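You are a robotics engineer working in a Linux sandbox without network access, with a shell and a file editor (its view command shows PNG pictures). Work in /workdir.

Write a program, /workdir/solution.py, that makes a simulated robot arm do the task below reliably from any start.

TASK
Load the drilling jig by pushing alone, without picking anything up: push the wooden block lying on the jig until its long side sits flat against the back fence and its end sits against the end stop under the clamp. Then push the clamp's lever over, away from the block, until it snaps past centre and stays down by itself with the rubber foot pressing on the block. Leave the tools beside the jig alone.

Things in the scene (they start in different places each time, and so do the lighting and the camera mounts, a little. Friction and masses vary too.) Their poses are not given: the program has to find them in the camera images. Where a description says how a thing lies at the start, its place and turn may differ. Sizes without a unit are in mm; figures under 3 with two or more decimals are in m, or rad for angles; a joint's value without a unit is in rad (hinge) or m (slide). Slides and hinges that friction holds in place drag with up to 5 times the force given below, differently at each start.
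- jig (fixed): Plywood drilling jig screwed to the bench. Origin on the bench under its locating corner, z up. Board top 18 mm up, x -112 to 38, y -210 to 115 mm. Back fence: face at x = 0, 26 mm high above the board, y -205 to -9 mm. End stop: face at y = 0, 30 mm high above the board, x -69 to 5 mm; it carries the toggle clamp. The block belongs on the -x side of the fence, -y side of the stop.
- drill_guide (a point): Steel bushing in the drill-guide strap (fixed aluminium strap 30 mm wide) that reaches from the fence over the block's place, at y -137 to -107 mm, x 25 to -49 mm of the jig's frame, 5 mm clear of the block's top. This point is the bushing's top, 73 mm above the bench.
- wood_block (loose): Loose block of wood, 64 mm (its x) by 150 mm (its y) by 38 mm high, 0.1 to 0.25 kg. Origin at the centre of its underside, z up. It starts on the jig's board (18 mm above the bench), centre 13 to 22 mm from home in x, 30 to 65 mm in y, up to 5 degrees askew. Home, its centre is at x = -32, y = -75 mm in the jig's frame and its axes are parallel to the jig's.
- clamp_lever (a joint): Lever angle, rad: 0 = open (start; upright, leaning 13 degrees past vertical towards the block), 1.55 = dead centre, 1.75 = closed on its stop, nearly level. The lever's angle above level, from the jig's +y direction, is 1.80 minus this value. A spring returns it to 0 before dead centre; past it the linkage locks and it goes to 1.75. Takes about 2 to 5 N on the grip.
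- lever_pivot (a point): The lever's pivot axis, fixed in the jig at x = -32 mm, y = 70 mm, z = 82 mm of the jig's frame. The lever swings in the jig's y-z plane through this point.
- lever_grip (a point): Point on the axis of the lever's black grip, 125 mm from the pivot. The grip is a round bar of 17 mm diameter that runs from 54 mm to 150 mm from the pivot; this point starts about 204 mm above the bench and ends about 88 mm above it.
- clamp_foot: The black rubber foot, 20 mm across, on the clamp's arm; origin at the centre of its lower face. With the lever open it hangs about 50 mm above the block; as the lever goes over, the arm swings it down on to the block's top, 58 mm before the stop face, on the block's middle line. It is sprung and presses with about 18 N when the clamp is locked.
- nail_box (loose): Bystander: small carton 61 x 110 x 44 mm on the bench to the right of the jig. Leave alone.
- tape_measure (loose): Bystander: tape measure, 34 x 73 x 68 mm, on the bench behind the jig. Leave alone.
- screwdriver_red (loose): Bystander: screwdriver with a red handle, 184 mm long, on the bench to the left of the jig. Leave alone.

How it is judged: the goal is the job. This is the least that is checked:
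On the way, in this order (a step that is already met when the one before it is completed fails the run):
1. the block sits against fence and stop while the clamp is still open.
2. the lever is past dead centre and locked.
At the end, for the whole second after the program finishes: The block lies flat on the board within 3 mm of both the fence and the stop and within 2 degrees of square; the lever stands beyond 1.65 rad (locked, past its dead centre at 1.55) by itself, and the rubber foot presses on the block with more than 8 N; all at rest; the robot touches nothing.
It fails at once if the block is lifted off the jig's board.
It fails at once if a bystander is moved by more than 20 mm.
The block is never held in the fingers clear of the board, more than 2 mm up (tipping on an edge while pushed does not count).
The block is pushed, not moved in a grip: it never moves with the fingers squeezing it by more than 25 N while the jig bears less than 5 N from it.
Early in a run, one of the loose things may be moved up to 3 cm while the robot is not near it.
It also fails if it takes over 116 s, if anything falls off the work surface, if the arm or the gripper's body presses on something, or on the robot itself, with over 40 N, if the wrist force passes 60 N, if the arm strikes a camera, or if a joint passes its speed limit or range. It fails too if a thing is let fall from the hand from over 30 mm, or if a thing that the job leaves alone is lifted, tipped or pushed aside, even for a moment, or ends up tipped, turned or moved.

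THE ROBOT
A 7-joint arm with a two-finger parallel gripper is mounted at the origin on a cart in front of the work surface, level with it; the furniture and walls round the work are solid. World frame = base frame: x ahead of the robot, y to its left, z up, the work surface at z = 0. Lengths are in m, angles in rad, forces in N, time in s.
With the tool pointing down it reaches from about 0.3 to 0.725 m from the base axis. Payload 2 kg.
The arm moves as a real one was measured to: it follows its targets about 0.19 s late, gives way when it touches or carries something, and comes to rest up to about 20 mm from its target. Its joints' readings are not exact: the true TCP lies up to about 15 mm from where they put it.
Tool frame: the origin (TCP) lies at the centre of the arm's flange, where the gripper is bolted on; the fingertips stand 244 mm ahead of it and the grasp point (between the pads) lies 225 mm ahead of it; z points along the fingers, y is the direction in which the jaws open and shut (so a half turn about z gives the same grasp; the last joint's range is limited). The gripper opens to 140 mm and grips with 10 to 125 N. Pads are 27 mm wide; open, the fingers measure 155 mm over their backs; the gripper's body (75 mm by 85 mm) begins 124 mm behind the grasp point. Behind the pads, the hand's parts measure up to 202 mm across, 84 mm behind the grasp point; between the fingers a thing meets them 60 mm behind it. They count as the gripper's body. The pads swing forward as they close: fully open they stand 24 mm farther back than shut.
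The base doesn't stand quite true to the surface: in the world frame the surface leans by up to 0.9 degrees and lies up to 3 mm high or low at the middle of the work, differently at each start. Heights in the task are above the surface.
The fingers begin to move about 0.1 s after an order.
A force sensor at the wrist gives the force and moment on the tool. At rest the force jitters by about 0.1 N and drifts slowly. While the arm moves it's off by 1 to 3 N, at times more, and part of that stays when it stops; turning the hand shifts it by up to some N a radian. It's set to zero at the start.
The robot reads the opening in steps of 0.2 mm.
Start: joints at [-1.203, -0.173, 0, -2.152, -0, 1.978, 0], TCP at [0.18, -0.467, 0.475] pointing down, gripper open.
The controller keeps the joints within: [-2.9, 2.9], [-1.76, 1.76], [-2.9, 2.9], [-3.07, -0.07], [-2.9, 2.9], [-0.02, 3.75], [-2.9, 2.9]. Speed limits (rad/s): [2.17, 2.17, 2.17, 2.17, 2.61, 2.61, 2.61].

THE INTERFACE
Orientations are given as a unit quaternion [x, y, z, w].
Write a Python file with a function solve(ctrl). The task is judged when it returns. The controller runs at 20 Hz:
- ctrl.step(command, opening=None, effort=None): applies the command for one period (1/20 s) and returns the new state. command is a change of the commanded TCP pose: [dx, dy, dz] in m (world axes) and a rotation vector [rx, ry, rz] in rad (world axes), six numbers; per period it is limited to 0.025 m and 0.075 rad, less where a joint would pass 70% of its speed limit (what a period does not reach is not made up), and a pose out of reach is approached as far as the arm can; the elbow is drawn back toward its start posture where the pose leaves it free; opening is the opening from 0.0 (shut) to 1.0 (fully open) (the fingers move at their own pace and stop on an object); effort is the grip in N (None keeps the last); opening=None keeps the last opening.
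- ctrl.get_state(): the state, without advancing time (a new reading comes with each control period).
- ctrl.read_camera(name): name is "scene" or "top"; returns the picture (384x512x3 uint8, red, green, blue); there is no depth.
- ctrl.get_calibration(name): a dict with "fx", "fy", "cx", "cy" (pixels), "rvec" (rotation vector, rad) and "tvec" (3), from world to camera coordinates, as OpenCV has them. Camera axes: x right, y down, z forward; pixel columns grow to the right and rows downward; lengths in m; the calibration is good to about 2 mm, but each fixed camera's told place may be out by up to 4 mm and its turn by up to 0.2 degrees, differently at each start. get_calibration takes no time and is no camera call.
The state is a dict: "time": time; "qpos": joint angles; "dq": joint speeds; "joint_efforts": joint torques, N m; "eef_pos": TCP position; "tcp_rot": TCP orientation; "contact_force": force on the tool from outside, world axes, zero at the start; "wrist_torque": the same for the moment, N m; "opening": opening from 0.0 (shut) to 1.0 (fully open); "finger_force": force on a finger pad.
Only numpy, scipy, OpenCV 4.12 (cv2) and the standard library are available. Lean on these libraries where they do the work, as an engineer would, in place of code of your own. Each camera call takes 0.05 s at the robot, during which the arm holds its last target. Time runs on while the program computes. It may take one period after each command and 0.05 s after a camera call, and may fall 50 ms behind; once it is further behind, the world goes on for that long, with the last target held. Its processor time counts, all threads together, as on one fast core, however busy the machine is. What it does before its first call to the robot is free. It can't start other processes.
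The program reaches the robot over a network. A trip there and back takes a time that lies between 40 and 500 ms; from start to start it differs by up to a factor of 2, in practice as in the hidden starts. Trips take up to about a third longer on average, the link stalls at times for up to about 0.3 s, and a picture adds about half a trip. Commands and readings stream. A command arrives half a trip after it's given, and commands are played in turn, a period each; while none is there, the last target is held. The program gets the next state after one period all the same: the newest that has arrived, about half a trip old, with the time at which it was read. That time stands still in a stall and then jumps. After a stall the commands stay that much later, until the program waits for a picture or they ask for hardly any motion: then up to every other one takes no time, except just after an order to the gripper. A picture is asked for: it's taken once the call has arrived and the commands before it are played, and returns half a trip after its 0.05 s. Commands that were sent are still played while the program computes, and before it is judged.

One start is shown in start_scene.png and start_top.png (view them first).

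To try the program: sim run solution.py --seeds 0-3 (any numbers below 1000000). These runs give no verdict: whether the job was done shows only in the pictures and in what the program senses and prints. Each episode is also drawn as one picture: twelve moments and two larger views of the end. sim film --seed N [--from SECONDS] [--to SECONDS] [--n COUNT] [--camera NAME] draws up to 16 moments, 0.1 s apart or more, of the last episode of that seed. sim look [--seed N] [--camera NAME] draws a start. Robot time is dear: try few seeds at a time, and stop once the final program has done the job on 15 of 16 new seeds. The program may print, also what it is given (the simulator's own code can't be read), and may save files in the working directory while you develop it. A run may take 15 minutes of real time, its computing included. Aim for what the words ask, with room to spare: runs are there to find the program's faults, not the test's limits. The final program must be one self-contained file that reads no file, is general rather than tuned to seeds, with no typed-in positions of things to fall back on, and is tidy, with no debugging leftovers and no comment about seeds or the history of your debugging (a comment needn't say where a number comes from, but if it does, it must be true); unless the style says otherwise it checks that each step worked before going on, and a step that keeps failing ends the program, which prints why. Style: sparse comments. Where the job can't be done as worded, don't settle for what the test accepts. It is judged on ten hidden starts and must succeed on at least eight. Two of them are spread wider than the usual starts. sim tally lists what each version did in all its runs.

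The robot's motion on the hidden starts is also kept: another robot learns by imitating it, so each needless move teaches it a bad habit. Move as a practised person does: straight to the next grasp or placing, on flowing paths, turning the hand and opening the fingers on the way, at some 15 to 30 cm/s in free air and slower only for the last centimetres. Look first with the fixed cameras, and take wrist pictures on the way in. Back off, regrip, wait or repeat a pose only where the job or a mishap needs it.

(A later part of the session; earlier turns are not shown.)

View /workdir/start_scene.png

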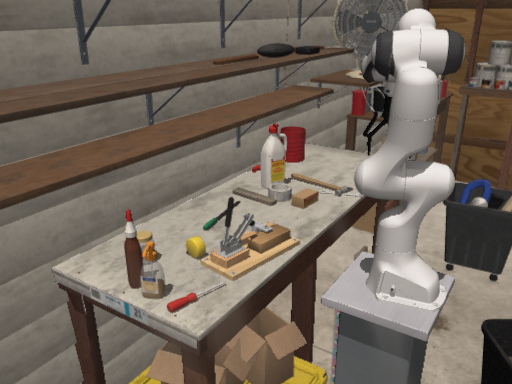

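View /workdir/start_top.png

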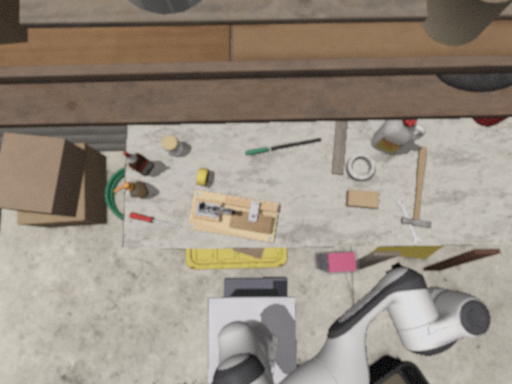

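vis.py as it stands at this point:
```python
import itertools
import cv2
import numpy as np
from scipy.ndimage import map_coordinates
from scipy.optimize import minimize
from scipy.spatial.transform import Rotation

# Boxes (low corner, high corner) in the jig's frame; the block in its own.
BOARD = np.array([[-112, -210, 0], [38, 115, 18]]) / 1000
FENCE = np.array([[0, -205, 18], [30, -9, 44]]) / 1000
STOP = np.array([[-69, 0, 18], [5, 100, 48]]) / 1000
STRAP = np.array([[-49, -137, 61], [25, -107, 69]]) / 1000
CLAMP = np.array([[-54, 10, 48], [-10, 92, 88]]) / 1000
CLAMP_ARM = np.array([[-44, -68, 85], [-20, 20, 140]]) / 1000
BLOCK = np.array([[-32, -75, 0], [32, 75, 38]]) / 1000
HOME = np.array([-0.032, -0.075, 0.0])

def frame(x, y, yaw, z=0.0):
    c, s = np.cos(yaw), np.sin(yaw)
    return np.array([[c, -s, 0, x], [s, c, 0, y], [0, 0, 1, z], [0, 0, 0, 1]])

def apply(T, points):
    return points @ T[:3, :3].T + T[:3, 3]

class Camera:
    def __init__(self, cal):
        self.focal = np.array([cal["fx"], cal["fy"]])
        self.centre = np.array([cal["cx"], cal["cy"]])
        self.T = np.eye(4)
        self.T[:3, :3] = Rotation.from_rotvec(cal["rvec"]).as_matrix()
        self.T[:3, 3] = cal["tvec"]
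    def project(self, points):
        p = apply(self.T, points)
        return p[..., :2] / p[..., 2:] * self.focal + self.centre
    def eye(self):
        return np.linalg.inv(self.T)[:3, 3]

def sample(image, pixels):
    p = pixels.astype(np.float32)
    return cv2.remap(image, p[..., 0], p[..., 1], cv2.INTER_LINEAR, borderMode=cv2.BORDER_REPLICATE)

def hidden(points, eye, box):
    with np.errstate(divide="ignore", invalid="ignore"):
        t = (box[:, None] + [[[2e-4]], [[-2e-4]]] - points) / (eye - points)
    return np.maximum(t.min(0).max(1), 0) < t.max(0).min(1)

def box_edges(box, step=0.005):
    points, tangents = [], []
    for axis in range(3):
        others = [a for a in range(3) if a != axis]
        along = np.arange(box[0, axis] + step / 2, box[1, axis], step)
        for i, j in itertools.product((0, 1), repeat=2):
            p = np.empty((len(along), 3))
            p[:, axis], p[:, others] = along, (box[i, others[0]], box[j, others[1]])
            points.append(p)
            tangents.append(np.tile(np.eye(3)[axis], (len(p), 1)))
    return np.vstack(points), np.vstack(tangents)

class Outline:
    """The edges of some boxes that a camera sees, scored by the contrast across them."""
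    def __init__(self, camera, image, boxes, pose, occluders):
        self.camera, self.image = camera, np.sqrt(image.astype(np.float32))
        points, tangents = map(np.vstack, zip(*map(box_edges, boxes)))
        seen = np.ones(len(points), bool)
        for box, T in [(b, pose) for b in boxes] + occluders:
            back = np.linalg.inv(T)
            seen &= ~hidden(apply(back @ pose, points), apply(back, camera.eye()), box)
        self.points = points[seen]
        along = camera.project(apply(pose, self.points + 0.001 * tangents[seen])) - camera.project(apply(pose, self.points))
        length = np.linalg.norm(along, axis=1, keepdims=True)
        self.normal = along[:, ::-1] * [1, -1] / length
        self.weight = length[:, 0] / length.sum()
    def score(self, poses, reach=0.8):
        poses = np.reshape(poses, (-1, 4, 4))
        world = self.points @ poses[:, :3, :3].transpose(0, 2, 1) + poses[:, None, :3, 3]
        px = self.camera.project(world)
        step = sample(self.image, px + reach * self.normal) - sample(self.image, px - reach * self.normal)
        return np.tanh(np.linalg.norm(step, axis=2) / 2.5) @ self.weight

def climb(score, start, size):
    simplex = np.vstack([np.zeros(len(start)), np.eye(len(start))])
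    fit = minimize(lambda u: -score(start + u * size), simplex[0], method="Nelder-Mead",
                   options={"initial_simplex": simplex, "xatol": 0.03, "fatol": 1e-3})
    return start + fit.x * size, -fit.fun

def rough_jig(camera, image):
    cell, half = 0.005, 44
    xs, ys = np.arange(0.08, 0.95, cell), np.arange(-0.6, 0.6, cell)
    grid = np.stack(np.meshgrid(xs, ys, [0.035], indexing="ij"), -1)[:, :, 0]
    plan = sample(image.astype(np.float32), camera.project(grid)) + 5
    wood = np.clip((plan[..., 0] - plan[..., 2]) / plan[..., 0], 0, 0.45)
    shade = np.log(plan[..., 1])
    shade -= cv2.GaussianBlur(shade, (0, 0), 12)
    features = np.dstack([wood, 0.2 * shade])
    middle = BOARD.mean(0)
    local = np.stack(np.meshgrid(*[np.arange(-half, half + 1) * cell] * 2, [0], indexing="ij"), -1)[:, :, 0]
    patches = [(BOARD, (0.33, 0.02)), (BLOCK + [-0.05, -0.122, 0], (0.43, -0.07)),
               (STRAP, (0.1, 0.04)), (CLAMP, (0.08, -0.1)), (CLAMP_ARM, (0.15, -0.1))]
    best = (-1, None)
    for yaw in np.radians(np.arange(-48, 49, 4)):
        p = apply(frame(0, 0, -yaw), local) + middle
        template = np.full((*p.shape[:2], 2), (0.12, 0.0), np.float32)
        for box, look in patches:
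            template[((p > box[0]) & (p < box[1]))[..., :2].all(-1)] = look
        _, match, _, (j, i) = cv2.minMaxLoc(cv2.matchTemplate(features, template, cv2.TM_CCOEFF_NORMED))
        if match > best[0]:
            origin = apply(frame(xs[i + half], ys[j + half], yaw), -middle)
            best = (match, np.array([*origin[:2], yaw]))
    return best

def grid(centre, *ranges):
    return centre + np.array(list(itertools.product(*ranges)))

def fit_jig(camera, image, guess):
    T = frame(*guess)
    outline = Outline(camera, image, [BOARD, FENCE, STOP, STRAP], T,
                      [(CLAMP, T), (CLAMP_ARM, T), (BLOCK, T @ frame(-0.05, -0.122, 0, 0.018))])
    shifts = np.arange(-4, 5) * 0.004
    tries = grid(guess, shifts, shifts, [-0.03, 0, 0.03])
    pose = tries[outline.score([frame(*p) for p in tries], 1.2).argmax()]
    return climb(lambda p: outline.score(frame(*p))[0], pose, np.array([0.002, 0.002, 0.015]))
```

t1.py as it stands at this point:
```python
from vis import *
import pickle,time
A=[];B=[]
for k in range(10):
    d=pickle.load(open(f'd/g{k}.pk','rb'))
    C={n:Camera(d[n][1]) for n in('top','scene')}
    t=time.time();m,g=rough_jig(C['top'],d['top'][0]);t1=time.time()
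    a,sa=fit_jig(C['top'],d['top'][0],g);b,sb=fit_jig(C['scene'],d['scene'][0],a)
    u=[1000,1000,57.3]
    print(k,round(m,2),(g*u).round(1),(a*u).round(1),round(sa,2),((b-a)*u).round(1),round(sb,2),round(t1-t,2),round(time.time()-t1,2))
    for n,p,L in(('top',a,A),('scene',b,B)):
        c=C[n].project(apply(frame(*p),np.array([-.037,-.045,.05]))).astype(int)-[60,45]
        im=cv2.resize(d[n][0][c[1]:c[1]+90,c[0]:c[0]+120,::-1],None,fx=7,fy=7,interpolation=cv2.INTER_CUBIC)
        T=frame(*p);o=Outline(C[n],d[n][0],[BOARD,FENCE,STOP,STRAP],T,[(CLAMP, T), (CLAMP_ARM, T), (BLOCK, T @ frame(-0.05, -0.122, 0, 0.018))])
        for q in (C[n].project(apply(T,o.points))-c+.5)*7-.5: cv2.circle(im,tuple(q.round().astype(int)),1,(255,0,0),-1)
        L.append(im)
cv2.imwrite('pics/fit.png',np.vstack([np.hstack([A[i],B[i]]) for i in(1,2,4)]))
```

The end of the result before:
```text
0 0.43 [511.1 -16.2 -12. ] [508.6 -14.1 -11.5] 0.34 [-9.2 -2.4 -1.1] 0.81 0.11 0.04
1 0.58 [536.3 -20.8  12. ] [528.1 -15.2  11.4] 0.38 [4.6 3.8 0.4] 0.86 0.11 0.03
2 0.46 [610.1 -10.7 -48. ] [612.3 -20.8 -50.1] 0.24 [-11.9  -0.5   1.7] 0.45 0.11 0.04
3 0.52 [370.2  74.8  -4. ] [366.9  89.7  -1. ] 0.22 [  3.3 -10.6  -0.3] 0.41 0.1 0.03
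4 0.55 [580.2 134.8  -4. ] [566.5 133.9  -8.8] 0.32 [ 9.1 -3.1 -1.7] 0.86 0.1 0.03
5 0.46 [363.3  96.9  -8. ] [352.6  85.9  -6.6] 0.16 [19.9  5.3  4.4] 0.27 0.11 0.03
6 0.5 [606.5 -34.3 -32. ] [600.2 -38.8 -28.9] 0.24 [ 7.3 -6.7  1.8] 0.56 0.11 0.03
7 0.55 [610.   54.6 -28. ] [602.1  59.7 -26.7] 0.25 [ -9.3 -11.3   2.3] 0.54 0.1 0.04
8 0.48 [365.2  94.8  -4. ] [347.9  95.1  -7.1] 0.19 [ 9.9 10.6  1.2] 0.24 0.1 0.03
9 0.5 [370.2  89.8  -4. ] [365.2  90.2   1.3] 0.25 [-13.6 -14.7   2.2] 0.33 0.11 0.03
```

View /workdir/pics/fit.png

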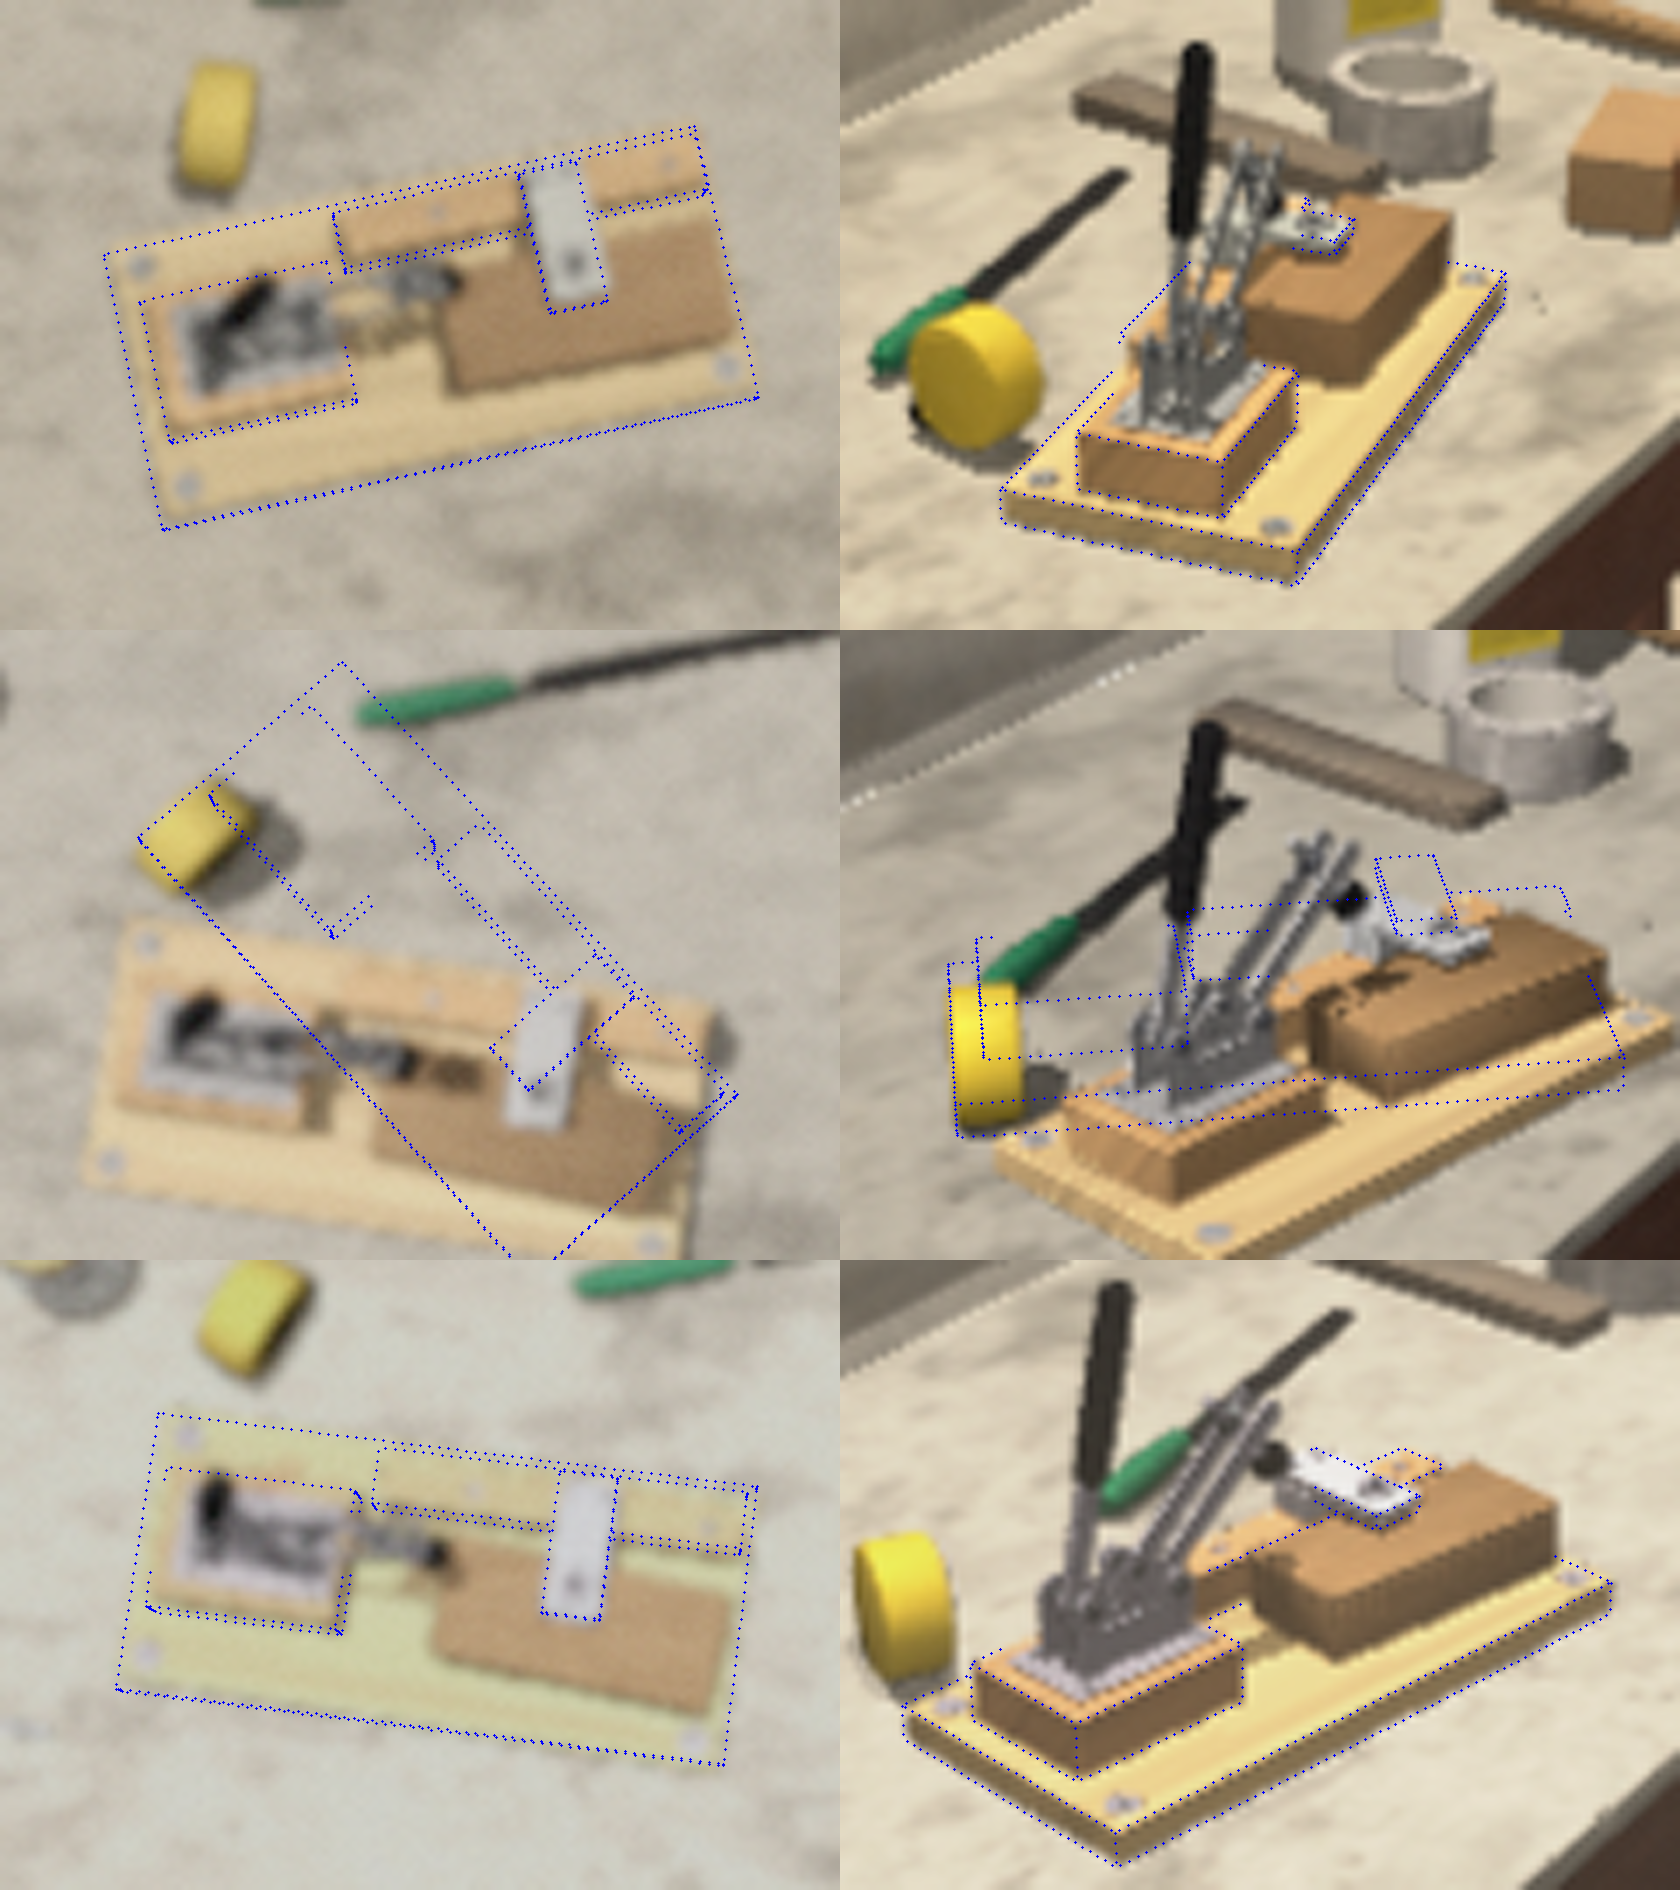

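```bash
cd /workdir; python - <<'E'
s=open('vis.py').read()
a=s.index('def rough_jig');b=s.index('def grid(')
s=s[:a]+'''def local_contrast(rgb):
    r, g, b = cv2.split(np.log(rgb + 10))
    features = np.dstack([g, 4 * (r - g), 1.5 * np.minimum(g - b, 0.4)])
    return cv2.GaussianBlur(features, (0, 0), 0.8) - cv2.GaussianBlur(features, (0, 0), 5)

def rough_jigs(camera, image):
    """Candidate (x, y, yaw) from a plan view of the bench matched against a sketch of the jig."""
    cell, half = 0.005, 40
    xs, ys = np.arange(0.12, 0.95, cell), np.arange(-0.6, 0.6, cell)
    plane = np.stack(np.meshgrid(xs, ys, [0.05], indexing="ij"), -1)[:, :, 0]
    plan = local_contrast(sample(image, camera.project(plane)).astype(np.float32))
    span = np.arange(-half, half + 1) * cell
    patch = np.stack(np.meshgrid(span, span, [0], indexing="ij"), -1)[:, :, 0]
    middle = BOARD.mean(0)
    parts = [(BOARD, (215, 185, 135)), (BLOCK + BLOCK_START, (160, 120, 80)), (STRAP, (210, 210, 205)),
             (CLAMP, (110, 110, 110)), (CLAMP_ARM, (125, 120, 110))]
    found = []
    for yaw in np.radians(np.arange(-48, 49, 4)):
        p = apply(frame(0, 0, -yaw), patch) + middle
        sketch = np.full(p.shape, (185, 180, 165), np.float32)
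        for box, colour in parts:
            sketch[((p > box[0]) & (p < box[1]))[..., :2].all(-1)] = colour
        match = cv2.matchTemplate(plan, local_contrast(sketch), cv2.TM_CCOEFF_NORMED)
        _, quality, _, (j, i) = cv2.minMaxLoc(match)
        found.append((quality, *apply(frame(xs[i + half], ys[j + half], yaw), -middle)[:2], yaw))
    return np.array(sorted(found, reverse=True))

'''+s[b:]
s=s.replace('HOME =','BLOCK_START = np.array([-0.05, -0.122, 0.018])\nHOME =')
open('vis.py','w').write(s)
s=open('t1.py').read()
s=s.replace("m,g=rough_jig(C['top'],d['top'][0])","F=rough_jigs(C['top'],d['top'][0]);m,g=F[0,0],F[0,1:];print('   other',[f[0].round(2) for f in F if np.hypot(*(f[1:3]-g[:2]))>.04][:1])")
open('t1.py','w').write(s)
E
python t1.py
```

```text
   other [np.float64(0.19)]
0 0.56 [511.1 -16.2 -12. ] [508.6 -14.1 -11.5] 0.34 [-9.2 -2.4 -1.1] 0.81 0.15 0.04
   other [np.float64(0.2)]
1 0.45 [531.3 -15.8  12. ] [528.2 -15.3  11.4] 0.38 [4.5 3.8 0.3] 0.86 0.14 0.04
   other [np.float64(0.21)]
2 0.53 [526.1  38.8 -12. ] [526.8  39.6  -9.8] 0.38 [-10.8  11.1  -0.8] 0.75 0.14 0.04
   other [np.float64(0.2)]
3 0.55 [472.   67.5   0. ] [474.8  73.6   1.8] 0.33 [2.1 4.6 0.3] 0.88 0.14 0.04
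   other [np.float64(0.19)]
4 0.35 [571.1 128.8 -12. ] [564.9 132.9 -10.7] 0.33 [10.8 -2.2  0.3] 0.86 0.15 0.04
   other [np.float64(0.2)]
5 0.45 [515.2 -50.2  -4. ] [518.9 -49.   -3.1] 0.35 [ 3.1 -3.8  0.1] 0.83 0.15 0.04
   other [np.float64(0.2)]
6 0.34 [548.3 -13.1  -8. ] [551.8  -8.8  -6.1] 0.33 [1.  1.2 0.3] 0.87 0.15 0.04
   other [np.float64(0.19)]
7 0.4 [558.3  76.9  -8. ] [552.9  74.7  -6.4] 0.36 [-1.   1.  -1.7] 0.86 0.15 0.04
   other [np.float64(0.22)]
8 0.43 [485.  -27.8   8. ] [486.2 -28.4   6.3] 0.31 [ 3.4 -3.6  1.5] 0.85 0.15 0.04
   other [np.float64(0.19)]
9 0.35 [478.6 -40.    4. ] [476.7 -38.8   6.7] 0.44 [-13.7   5.3   0.5] 0.86 0.15 0.04
```

```bash
cd /workdir; cat vis.py > e1.py; cat >> e1.py <<'E'
import pickle,os
def solve(ctrl):
    im=ctrl.read_camera('top');im2=ctrl.read_camera('scene');cal={n:ctrl.get_calibration(n) for n in('top','scene')}
    C=Camera(cal['top']);j,_=fit_jig(C,im,rough_jigs(C,im)[0,1:]);J=frame(*j)
    s=ctrl.get_state();L=np.array([0,0,.244])
    st=dict(R=Rotation.from_quat(s['tcp_rot']),p=s['eef_pos'].copy());log=[];pics=[]
    def step(tip,R,o):
        p=tip-R.apply(L)
        s=ctrl.step(np.r_[p-st['p'],(R*st['R'].inv()).as_rotvec()],o);st.update(p=p,R=R)
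        r=Rotation.from_quat(s['tcp_rot'])
        log.append(np.r_[s['time'],tip,s['eef_pos']+r.apply(L),(r*R.inv()).as_rotvec(),s['contact_force'],s['qpos'],s['opening']])
    def go(q,R,T,o,hold=1.):
        a=st['p']+st['R'].apply(L);R0=st['R'];b=apply(J,np.array(q));n=int(T*20)
        for i in range(1,n+1+int(hold*20)):
            u=min(i/n,1);u=u*u*(3-2*u)
            step(a+(b-a)*u,Rotation.from_rotvec((R*R0.inv()).as_rotvec()*u)*R0,o)
    def pic(): pics.append(({n:ctrl.read_camera(n) for n in('top','scene')},ctrl.get_state()))
    R=Rotation.from_euler('z',j[2])*Rotation.from_euler('x',25,degrees=True)*Rotation.from_euler('xz',[180,-90],degrees=True)
    go([-.05,-.245,.075],R,2.2,12/140);pic()
    go([-.05,-.245,.04],R,.7,12/140);pic()
    go([-.05,-.245,.11],R,.7,12/140)
    go([-.05,-.18,.11],R,1.3,12/140)
    go([-.11,-.18,.11],R,.6,12/140)
    go([-.11,-.075,.11],R,.8,12/140);pic()
    go([-.11,-.0,.2],R,.8,12/140,0)
    go([-.032,-.0,.2],R,.8,12/140);pic()
    pickle.dump(dict(im=im,im2=im2,cal=cal,j=j,log=np.array(log),pics=pics),open('/workdir/d/e%d.pk'%len([f for f in os.listdir('/workdir/d') if f[0]=='e']),'wb'))
E
sim run e1.py --seeds 0-2; ls d pics; python -c "import matplotlib"
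```

```text
seed 0: ran (22.1 s, 0.14 s of it while the program computed)
  peaks (forces smoothed over 0.04 s; joint_speed as a share of its limit): {'wrist_N': 1.46, 'joint_speed': 0.21}
seed 1: ran (21.71 s, 0.16 s of it while the program computed)
  peaks (forces smoothed over 0.04 s; joint_speed as a share of its limit): {'wrist_N': 1.41, 'joint_speed': 0.26}
seed 2: ran (21.48 s, 0.16 s of it while the program computed)
  peaks (forces smoothed over 0.04 s; joint_speed as a share of its limit): {'wrist_N': 1.34, 'joint_speed': 0.22}
seed 0 drawn, picture: /workdir/pics/film_13_0.png
seed 1 drawn, picture: /workdir/pics/film_13_1.png
seed 2 drawn, picture: /workdir/pics/film_13_2.png
3 run
d:
e0.pk
e1.pk
e2.pk
g0.pk
g1.pk
g2.pk
g3.pk
g4.pk
g5.pk
g6.pk
g7.pk
g8.pk
g9.pk

pics:
film_13_0.png
film_13_1.png
film_13_2.png
fit.png
look_1.png
scene.png
top.png
Traceback (most recent call last):
  File "<string>", line 1, in <module>
    import matplotlib
ModuleNotFoundError: No module named 'matplotlib'
```

```bash
cd /workdir; cat > t2.py <<'E'
from vis import *
import pickle
np.set_printoptions(precision=1,suppress=True,linewidth=200)
rows=[]
for k in range(3):
    d=pickle.load(open(f'd/e{k}.pk','rb'));J=frame(*d['j']);B=np.linalg.inv(J)
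    if k<2:
      for i,l in enumerate(d['log']):
        if i%(4 if k==0 else 10)==0: print(i,round(l[0],2),apply(B,l[1:4])*1e3,(apply(B,l[4:7])-apply(B,l[1:4]))*1e3,np.degrees(l[7:10]),l[10:13],round(l[-1],3))
    for n in('top','scene'):
      r=[]
      for p,s in d['pics']:
        C=Camera(d['cal'][n]);R=Rotation.from_quat(s['tcp_rot']);tip=s['eef_pos']+R.apply([0,0,.244])
        c=C.project(tip).astype(int)-[35,35 if n=='top' else 50]
        im=cv2.resize(p[n][c[1]:c[1]+70,c[0]:c[0]+70,::-1],None,fx=6,fy=6,interpolation=cv2.INTER_CUBIC)
        for x in(-.0135,.0135):
          for y in(-.0135,.0135):
            for z in (0,-.065):
              q=(C.project(tip+R.apply([x,y,z]))-c+.5)*6-.5;cv2.circle(im,tuple(q.round().astype(int)),2,(0,0,255),-1)
        r.append(im)
      rows.append(np.hstack(r))
cv2.imwrite('pics/tips.png',np.vstack(rows))
E
python t2.py
```

View /workdir/pics/tips.png

View /workdir/pics/film_13_0.png

```text
0 1.09 [-430.1 -372.9  229. ] [-0.6 -0.2  0.2] [-0. -0.  0.] [-0.1  0.1  0.2] 1.0
4 1.32 [-417.  -368.5  223.7] [-13.6  -4.6   5.5] [-0.9 -0.2  0.3] [-0.  -0.1 -0. ] 1.0
8 1.51 [-389.4 -359.2  212.5] [-41.3 -13.9  16.7] [-2.6 -0.8  1. ] [-0.1 -0.   0. ] 0.958
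12 1.71 [-350.6 -346.1  196.8] [-78.4 -26.4  31.2] [-4.9 -1.4  2.2] [-0.6 -0.3 -0.2] 0.603
16 1.91 [-304.1 -330.5  178. ] [-110.1  -37.7   43.3] [-7.1 -2.   3.6] [-0.4 -0.2  0.9] 0.246
20 2.11 [-253.3 -313.4  157.4] [-127.5  -43.    49. ] [-8.5 -2.5  4.3] [-0.5  0.   0.1] 0.086
24 2.31 [-201.6 -296.   136.5] [-136.9  -43.5   50.4] [-9.5 -2.8  4.6] [0.3 0.  0.4] 0.086
28 2.51 [-152.5 -279.5  116.6] [-138.2  -43.3   50.8] [-9.8 -3.1  4.7] [-0.5  0.7  0.2] 0.086
32 2.72 [-109.5 -265.    99.1] [-128.6  -39.7   47. ] [-9.3 -3.   4.4] [ 0.1 -0.8 -0. ] 0.086
36 2.91 [ -75.8 -253.7   85.5] [-114.1  -34.6   40.6] [-8.4 -2.8  4. ] [-0.2 -0.5 -0.6] 0.086
40 3.11 [ -55.1 -246.7   77.1] [-88.4 -25.9  29.3] [-6.8 -2.4  3.3] [ 0.6 -0.8 -1.1] 0.086
44 3.31 [ -50. -245.   75.] [-54.  -14.7  14.1] [-4.6 -1.7  2.4] [-0.1  0.3 -1.1] 0.086
48 3.52 [ -50. -245.   75.] [-23.8  -5.6   0.4] [-2.6 -1.1  1.7] [-0.3  0.1 -1. ] 0.086
52 3.72 [ -50. -245.   75.] [-8.  -2.  -6.9] [-1.6 -0.8  1.3] [ 0.5 -0.1 -1.4] 0.086
56 3.92 [ -50. -245.   75.] [-4.4 -2.5 -7.5] [-1.3 -0.8  1.2] [-0.3 -0.  -1.1] 0.086
60 4.09 [ -50. -245.   75.] [-3.6 -2.9 -6. ] [-1.2 -0.9  1.2] [-0.2  0.1 -1.1] 0.086
64 5.38 [ -50.  -245.    74.5] [-3.5 -3.1 -5.6] [-1.2 -0.7  0.9] [-0.4 -0.3 -1.1] 0.086
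68 5.57 [ -50.  -245.    64.8] [-3.5 -3.1  4.1] [-1.2 -0.7  0.9] [-0.3 -0.1 -0.8] 0.086
72 5.78 [ -50.  -245.    50.2] [-3.5 -3.1 18.7] [-1.2 -0.7  0.8] [-0.5 -0.1 -0.9] 0.086
76 5.96 [ -50.  -245.    40.5] [-3.9 -2.9 27.4] [-1.1 -0.6  0.8] [-0.5 -0.2 -0.5] 0.086
80 6.18 [ -50. -245.   40.] [-6.6  0.1 19.1] [-0.6  0.1  0.8] [-0.4 -0.4 -0.5] 0.086
84 6.38 [ -50. -245.   40.] [-7.9  1.8  5.7] [-0.3  0.6  0.6] [-0.5 -0.2 -1.2] 0.086
88 6.58 [ -50. -245.   40.] [-8.   2.4 -2.3] [-0.1  0.8  0.5] [ 0.2 -0.3 -1.2] 0.086
92 6.77 [ -50. -245.   40.] [-7.7  2.5 -2.5] [-0.1  0.8  0.4] [ 0.3 -0.4 -0.6] 0.086
96 6.98 [ -50. -245.   40.] [-7.6  2.5 -2.7] [-0.1  0.8  0.4] [ 0.3 -0.2 -0.9] 0.086
100 8.24 [ -50.  -245.    48.3] [ -7.6   2.5 -11.3] [-0.2  0.9  0.3] [ 0.  -0.5 -0.6] 0.086
104 8.44 [ -50. -245.   75.] [ -7.6   2.5 -38. ] [-0.2  0.9  0.3] [ 0.  -0.3 -0.6] 0.086
108 8.62 [ -50.  -245.   101.7] [ -7.3   2.3 -64.5] [-0.2  0.9  0.3] [ 0.  -0.2 -0.9] 0.086
112 8.84 [ -50. -245.  110.] [ -1.8  -2.9 -64.4] [-0.6  0.1  0.2] [ 0.2 -0.9 -1.7] 0.086
116 9.04 [ -50. -245.  110.] [  0.6  -5.1 -37.6] [-0.7 -0.4  0.6] [ 0.4 -0.6 -1.6] 0.086
120 9.23 [ -50. -245.  110.] [  0.9  -6.3 -12.5] [-1.  -0.9  1. ] [ 0.3 -0.2  0.4] 0.086
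124 9.43 [ -50. -245.  110.] [ 0.3 -6.3 -6.9] [-1.  -0.9  1.1] [ 0.  -0.2 -1.3] 0.086
128 9.64 [ -50. -245.  110.] [-0.3 -6.3 -7.1] [-1.  -0.8  1.1] [ 0.2 -0.4 -0.7] 0.086
132 9.85 [ -50.  -244.7  110. ] [-0.3 -6.5 -7.1] [-1.  -0.8  1.1] [-0.2 -0.2 -0.7] 0.086
136 10.05 [ -50.  -238.7  110. ] [ -0.2 -12.4  -7.2] [-1.  -0.8  1. ] [-0.1 -0.1 -0.6] 0.086
140 10.24 [ -50. -227.  110.] [ -0.2 -24.1  -7.2] [-1.  -0.8  1. ] [ 0.  -0.3 -0.7] 0.086
144 10.44 [ -50.  -212.5  110. ] [  0.7 -37.7  -7.1] [-1.  -0.8  1. ] [ 0.  -0.6 -0.3] 0.086
148 10.63 [ -50. -198.  110.] [  3.1 -46.6  -8. ] [-0.6 -0.8  1.3] [ 0.3 -0.9 -1.2] 0.086
152 10.83 [ -50.  -186.3  110. ] [  2.6 -44.2  -8.7] [-0.  -0.1  1.5] [-0.1  0.  -1. ] 0.086
156 11.03 [ -50.  -180.3  110. ] [  1.4 -34.2  -6.8] [0.3 0.3 1.7] [-0.  -0.4 -0.6] 0.086
160 11.23 [ -50. -180.  110.] [  0.9 -20.5  -5.7] [0.3 0.3 1.8] [-0.2 -0.5 -0.7] 0.086
164 11.44 [ -50. -180.  110.] [-0.2 -9.6 -5.6] [0.2 0.4 1.8] [ 0.  -0.7 -1.1] 0.086
168 11.63 [ -50. -180.  110.] [-1.3 -5.3 -5.4] [0.2 0.4 1.8] [-0.  -0.3 -0.9] 0.086
172 11.84 [ -50. -180.  110.] [-1.7 -4.7 -5.5] [0.2 0.4 1.7] [ 0.  -0.8 -1. ] 0.086
176 12.05 [ -50. -180.  110.] [-1.6 -4.5 -5.6] [0.2 0.4 1.7] [ 0.  -0.9 -1. ] 0.086
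180 12.24 [ -59.4 -180.   110. ] [ 7.9 -4.4 -5.6] [0.2 0.4 1.7] [ 0.1 -0.8 -0.9] 0.086
184 12.44 [ -87.4 -180.   110. ] [36.1 -4.3 -5.5] [0.3 0.4 1.7] [ 0.2 -0.9 -0.8] 0.086
188 12.64 [-108.8 -180.   110. ] [56.5 -4.2 -5.8] [0.3 0.4 1.6] [ 0.6 -0.3 -0.4] 0.086
192 12.84 [-110. -180.  110.] [43.7 -4.8 -7.2] [0.  1.2 0.7] [ 1.1 -0.  -0.7] 0.086
196 13.04 [-110. -180.  110.] [17.7 -5.5 -6.6] [-0.1  1.7  0.1] [-0.4 -0.2 -0.4] 0.086
200 13.24 [-110. -180.  110.] [ 0.7 -5.4 -4.4] [-0.2  1.7 -0.1] [-0.3 -0.6 -0.7] 0.086
204 13.45 [-110. -180.  110.] [-1.4 -3.8 -4. ] [-0.3  1.6 -0.2] [ 0.1 -0.6 -0.6] 0.086
208 13.64 [-110. -180.  110.] [-1.6 -3.5 -4.6] [-0.3  1.6 -0.2] [ 0.2 -0.5 -0.9] 0.086
212 13.84 [-110.  -170.3  110. ] [ -1.5 -13.1  -4.6] [-0.3  1.6 -0.2] [ 0.3 -0.2 -1. ] 0.086
216 14.04 [-110.  -137.3  110. ] [ -1.4 -46.1  -4.6] [-0.2  1.6 -0.2] [ 0.3 -0.2 -0.8] 0.086
220 14.23 [-110.   -99.4  110. ] [ -1.3 -83.3  -4.8] [-0.2  1.6 -0.3] [ 0.4 -0.8 -0.5] 0.086
224 14.44 [-110.   -76.2  110. ] [ -0.2 -91.4  -6.1] [ 0.3  1.4 -0.2] [-0.4 -1.3 -1.7] 0.086
228 14.64 [-110.  -75.  110.] [  3.3 -56.2  -6.1] [0.8 0.8 1.1] [ 0.2 -0.4 -0.4] 0.086
232 14.84 [-110.  -75.  110.] [  3.6 -18.9  -4.6] [0.7 0.7 1.8] [ 0.2  0.9 -0.6] 0.086
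236 15.04 [-110.  -75.  110.] [-0.2 -2.9 -3.3] [0.3 0.7 2. ] [-0.   0.1 -0.9] 0.086
240 15.24 [-110.  -75.  110.] [-1.8 -2.3 -3.5] [0.2 0.6 1.8] [ 0.3 -0.5 -1.1] 0.086
244 15.43 [-110.  -75.  110.] [-2.4 -2.9 -3.9] [0.2 0.6 1.7] [ 0.2 -0.7 -0.6] 0.086
248 16.72 [-110.   -68.1  118.3] [ -2.6 -10.3 -12.3] [0.2 0.6 1.6] [-0.2 -0.4 -1. ] 0.086
252 16.92 [-110.   -44.5  146.6] [ -2.6 -33.9 -40.6] [0.2 0.6 1.6] [-0.3 -0.6 -1.1] 0.086
256 17.12 [-110.   -17.4  179.1] [ -1.9 -60.4 -72.6] [0.2 0.6 1.6] [-0.2 -1.  -1.6] 0.086
260 17.32 [-110.    -0.8  199. ] [  3.7 -67.5 -80.6] [-0.1  0.1  1.4] [ 0.1 -1.5 -3. ] 0.086
264 17.52 [-102.8   -0.   200. ] [ -0.1 -44.6 -50.6] [-0.2 -0.1  1.3] [ 0.7 -0.4 -1.3] 0.086
268 17.7 [-78.3  -0.  200. ] [-24.2 -21.3 -18.6] [-0.5 -0.4  1.4] [ 0.4  1.2 -0.6] 0.086
272 17.91 [-50.1  -0.  200. ] [-53.8  -9.5  -2.4] [-1.1 -0.8  1.4] [-0.4 -0.  -0.1] 0.086
276 18.12 [-32.9  -0.  200. ] [-67.7  -4.1  -3. ] [-0.9 -0.5  1.2] [-0.8 -0.9 -0.8] 0.086
280 18.32 [-32.  -0. 200.] [-50.4  -0.8  -1.7] [-0.8 -0.3  1.3] [-0.2 -0.2 -1. ] 0.086
284 18.52 [-32.  -0. 200.] [-24.1  -0.2  -1.9] [-0.7 -0.2  1.3] [ 0.1 -0.  -0.1] 0.086
288 18.72 [-32.  -0. 200.] [-11.2  -0.6  -4.5] [-0.5 -0.1  1.4] [ 0.6 -0.7 -1. ] 0.086
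292 18.92 [-32.  -0. 200.] [-8.8 -1.2 -5.2] [-0.4 -0.   1.4] [-0.2 -0.8 -0.8] 0.086
296 19.12 [-32.  -0. 200.] [-8.2 -1.2 -4.7] [-0.4 -0.1  1.4] [-0.1 -0.8 -1. ] 0.086
0 1.15 [-232.3 -507.9  229. ] [-0.3 -0.4  0.2] [-0. -0.  0.] [ 0.1 -0.  -0. ] 1.0
10 1.65 [-204.1 -467.1  205.2] [-28.6 -41.1  24. ] [-3.9 -0.3  5. ] [ 0.2  0.1 -0.1] 0.855
20 2.16 [-147.5 -385.6  157.4] [-63.4 -93.8  52.1] [-9.1 -0.8 11.9] [-0.7  0.1  0. ] 0.086
30 2.65 [ -88.4 -300.4  107.4] [ -67.4 -100.2   56.1] [-10.   -1.2  13.1] [ 0.6 -0.2  0.4] 0.086
40 3.16 [ -52.4 -248.5   77.1] [-47.1 -60.5  36.9] [-5.8 -0.6  9. ] [ 0.7 -0.4  0.1] 0.086
50 3.66 [ -50. -245.   75.] [-13.2  -7.7   2.9] [-0.8  0.1  2.6] [ 1.2 -0.7  0.2] 0.086
60 4.16 [ -50. -245.   75.] [-8.9 -0.5 -1.7] [-0.1  0.3  1.6] [ 0.9 -0.9  1. ] 0.086
70 5.82 [ -50.  -245.    57.5] [-8.6 -0.2 15.5] [-0.1  0.3  1.5] [ 1.1 -0.5  0.8] 0.086
80 6.31 [ -50. -245.   40.] [-6.  -1.5 24.3] [-0.3  0.3  1.2] [ 0.7 -0.7  1.3] 0.086
90 6.82 [ -50. -245.   40.] [-5.5 -0.9 -0.8] [0.1 0.9 0.5] [ 1.  -0.3  0.6] 0.086
100 8.46 [ -50.  -245.    48.3] [-5.3 -1.  -9.3] [0.1 1.  0.4] [ 1.3 -0.2  0.8] 0.086
110 8.96 [ -50. -245.  109.] [ -4.9  -1.4 -69.3] [-0.   0.9  0.4] [ 0.9 -0.6 -0. ] 0.086
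120 9.45 [ -50. -245.  110.] [  2.9  -4.7 -14. ] [-0.8 -0.8  0.8] [ 1.2 -0.7  2. ] 0.086
130 9.96 [ -50. -245.  110.] [ 2.4 -4.1 -6.3] [-0.9 -0.9  0.8] [ 1.1 -1.1  0.9] 0.086
140 10.46 [ -50. -227.  110.] [  2.2 -22.2  -6.5] [-0.9 -0.9  0.8] [ 1.1 -1.   1.1] 0.086
150 10.97 [ -50.  -191.6  110. ] [  3.9 -47.2  -7.5] [-0.7 -0.4  1.2] [ 1.4 -0.8  0.7] 0.086
160 11.47 [ -50. -180.  110.] [ -0.3 -20.9  -5.5] [0.4 0.5 1.7] [ 0.9 -0.7  0.1] 0.086
170 11.97 [ -50. -180.  110.] [-2.2 -4.3 -4.7] [0.3 0.6 1.8] [ 1.4 -0.5  0.7] 0.086
180 12.47 [ -59.4 -180.   110. ] [ 7.5 -3.6 -5. ] [0.3 0.6 1.8] [ 1.2 -0.4  0.9] 0.086
190 12.96 [-110. -180.  110.] [54.9 -3.8 -5.6] [0.4 0.7 1.6] [ 2.3 -1.   1.3] 0.086
200 13.47 [-110. -180.  110.] [ 3.8 -1.  -3.3] [ 0.8  1.5 -0.4] [ 0.  -0.3  1. ] 0.086
210 13.95 [-110.  -178.8  110. ] [-0.2 -1.4 -2.1] [ 0.6  1.3 -0.6] [ 1.  -0.7  0.9] 0.086
220 14.46 [-110.   -99.4  110. ] [ -0.1 -80.6  -2.2] [ 0.6  1.3 -0.5] [ 1.1 -1.3  0.9] 0.086
230 14.96 [-110.  -75.  110.] [  1.3 -40.9  -4.7] [0.9 0.8 1.6] [ 0.8 -0.5  1.2] 0.086
240 15.46 [-110.  -75.  110.] [-2.6 -2.3 -3.5] [0.1 0.8 1.8] [ 1.2 -0.6  0.9] 0.086
250 17.12 [-110.   -57.6  130.9] [ -1.4 -19.  -24. ] [0.4 0.5 1.5] [ 1.1 -0.5  0.8] 0.086
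260 17.63 [-110.    -0.8  199. ] [  2.6 -67.  -83.5] [-0.   0.3  1.1] [ 1.3 -1.  -0.8] 0.086
270 18.13 [-63.7   0.  200. ] [-42.5  -7.3 -11.8] [-0.6 -0.7  0.9] [0.9 0.3 1.8] 0.086
280 18.62 [-32.   0. 200.] [-50.8   0.1   0. ] [-0.3 -1.   0.7] [0.1 0.4 0.3] 0.086
290 19.12 [-32.   0. 200.] [-7.4  2.  -3.7] [ 0.7 -0.3  0.9] [ 1.5 -0.8  0.9] 0.086
```

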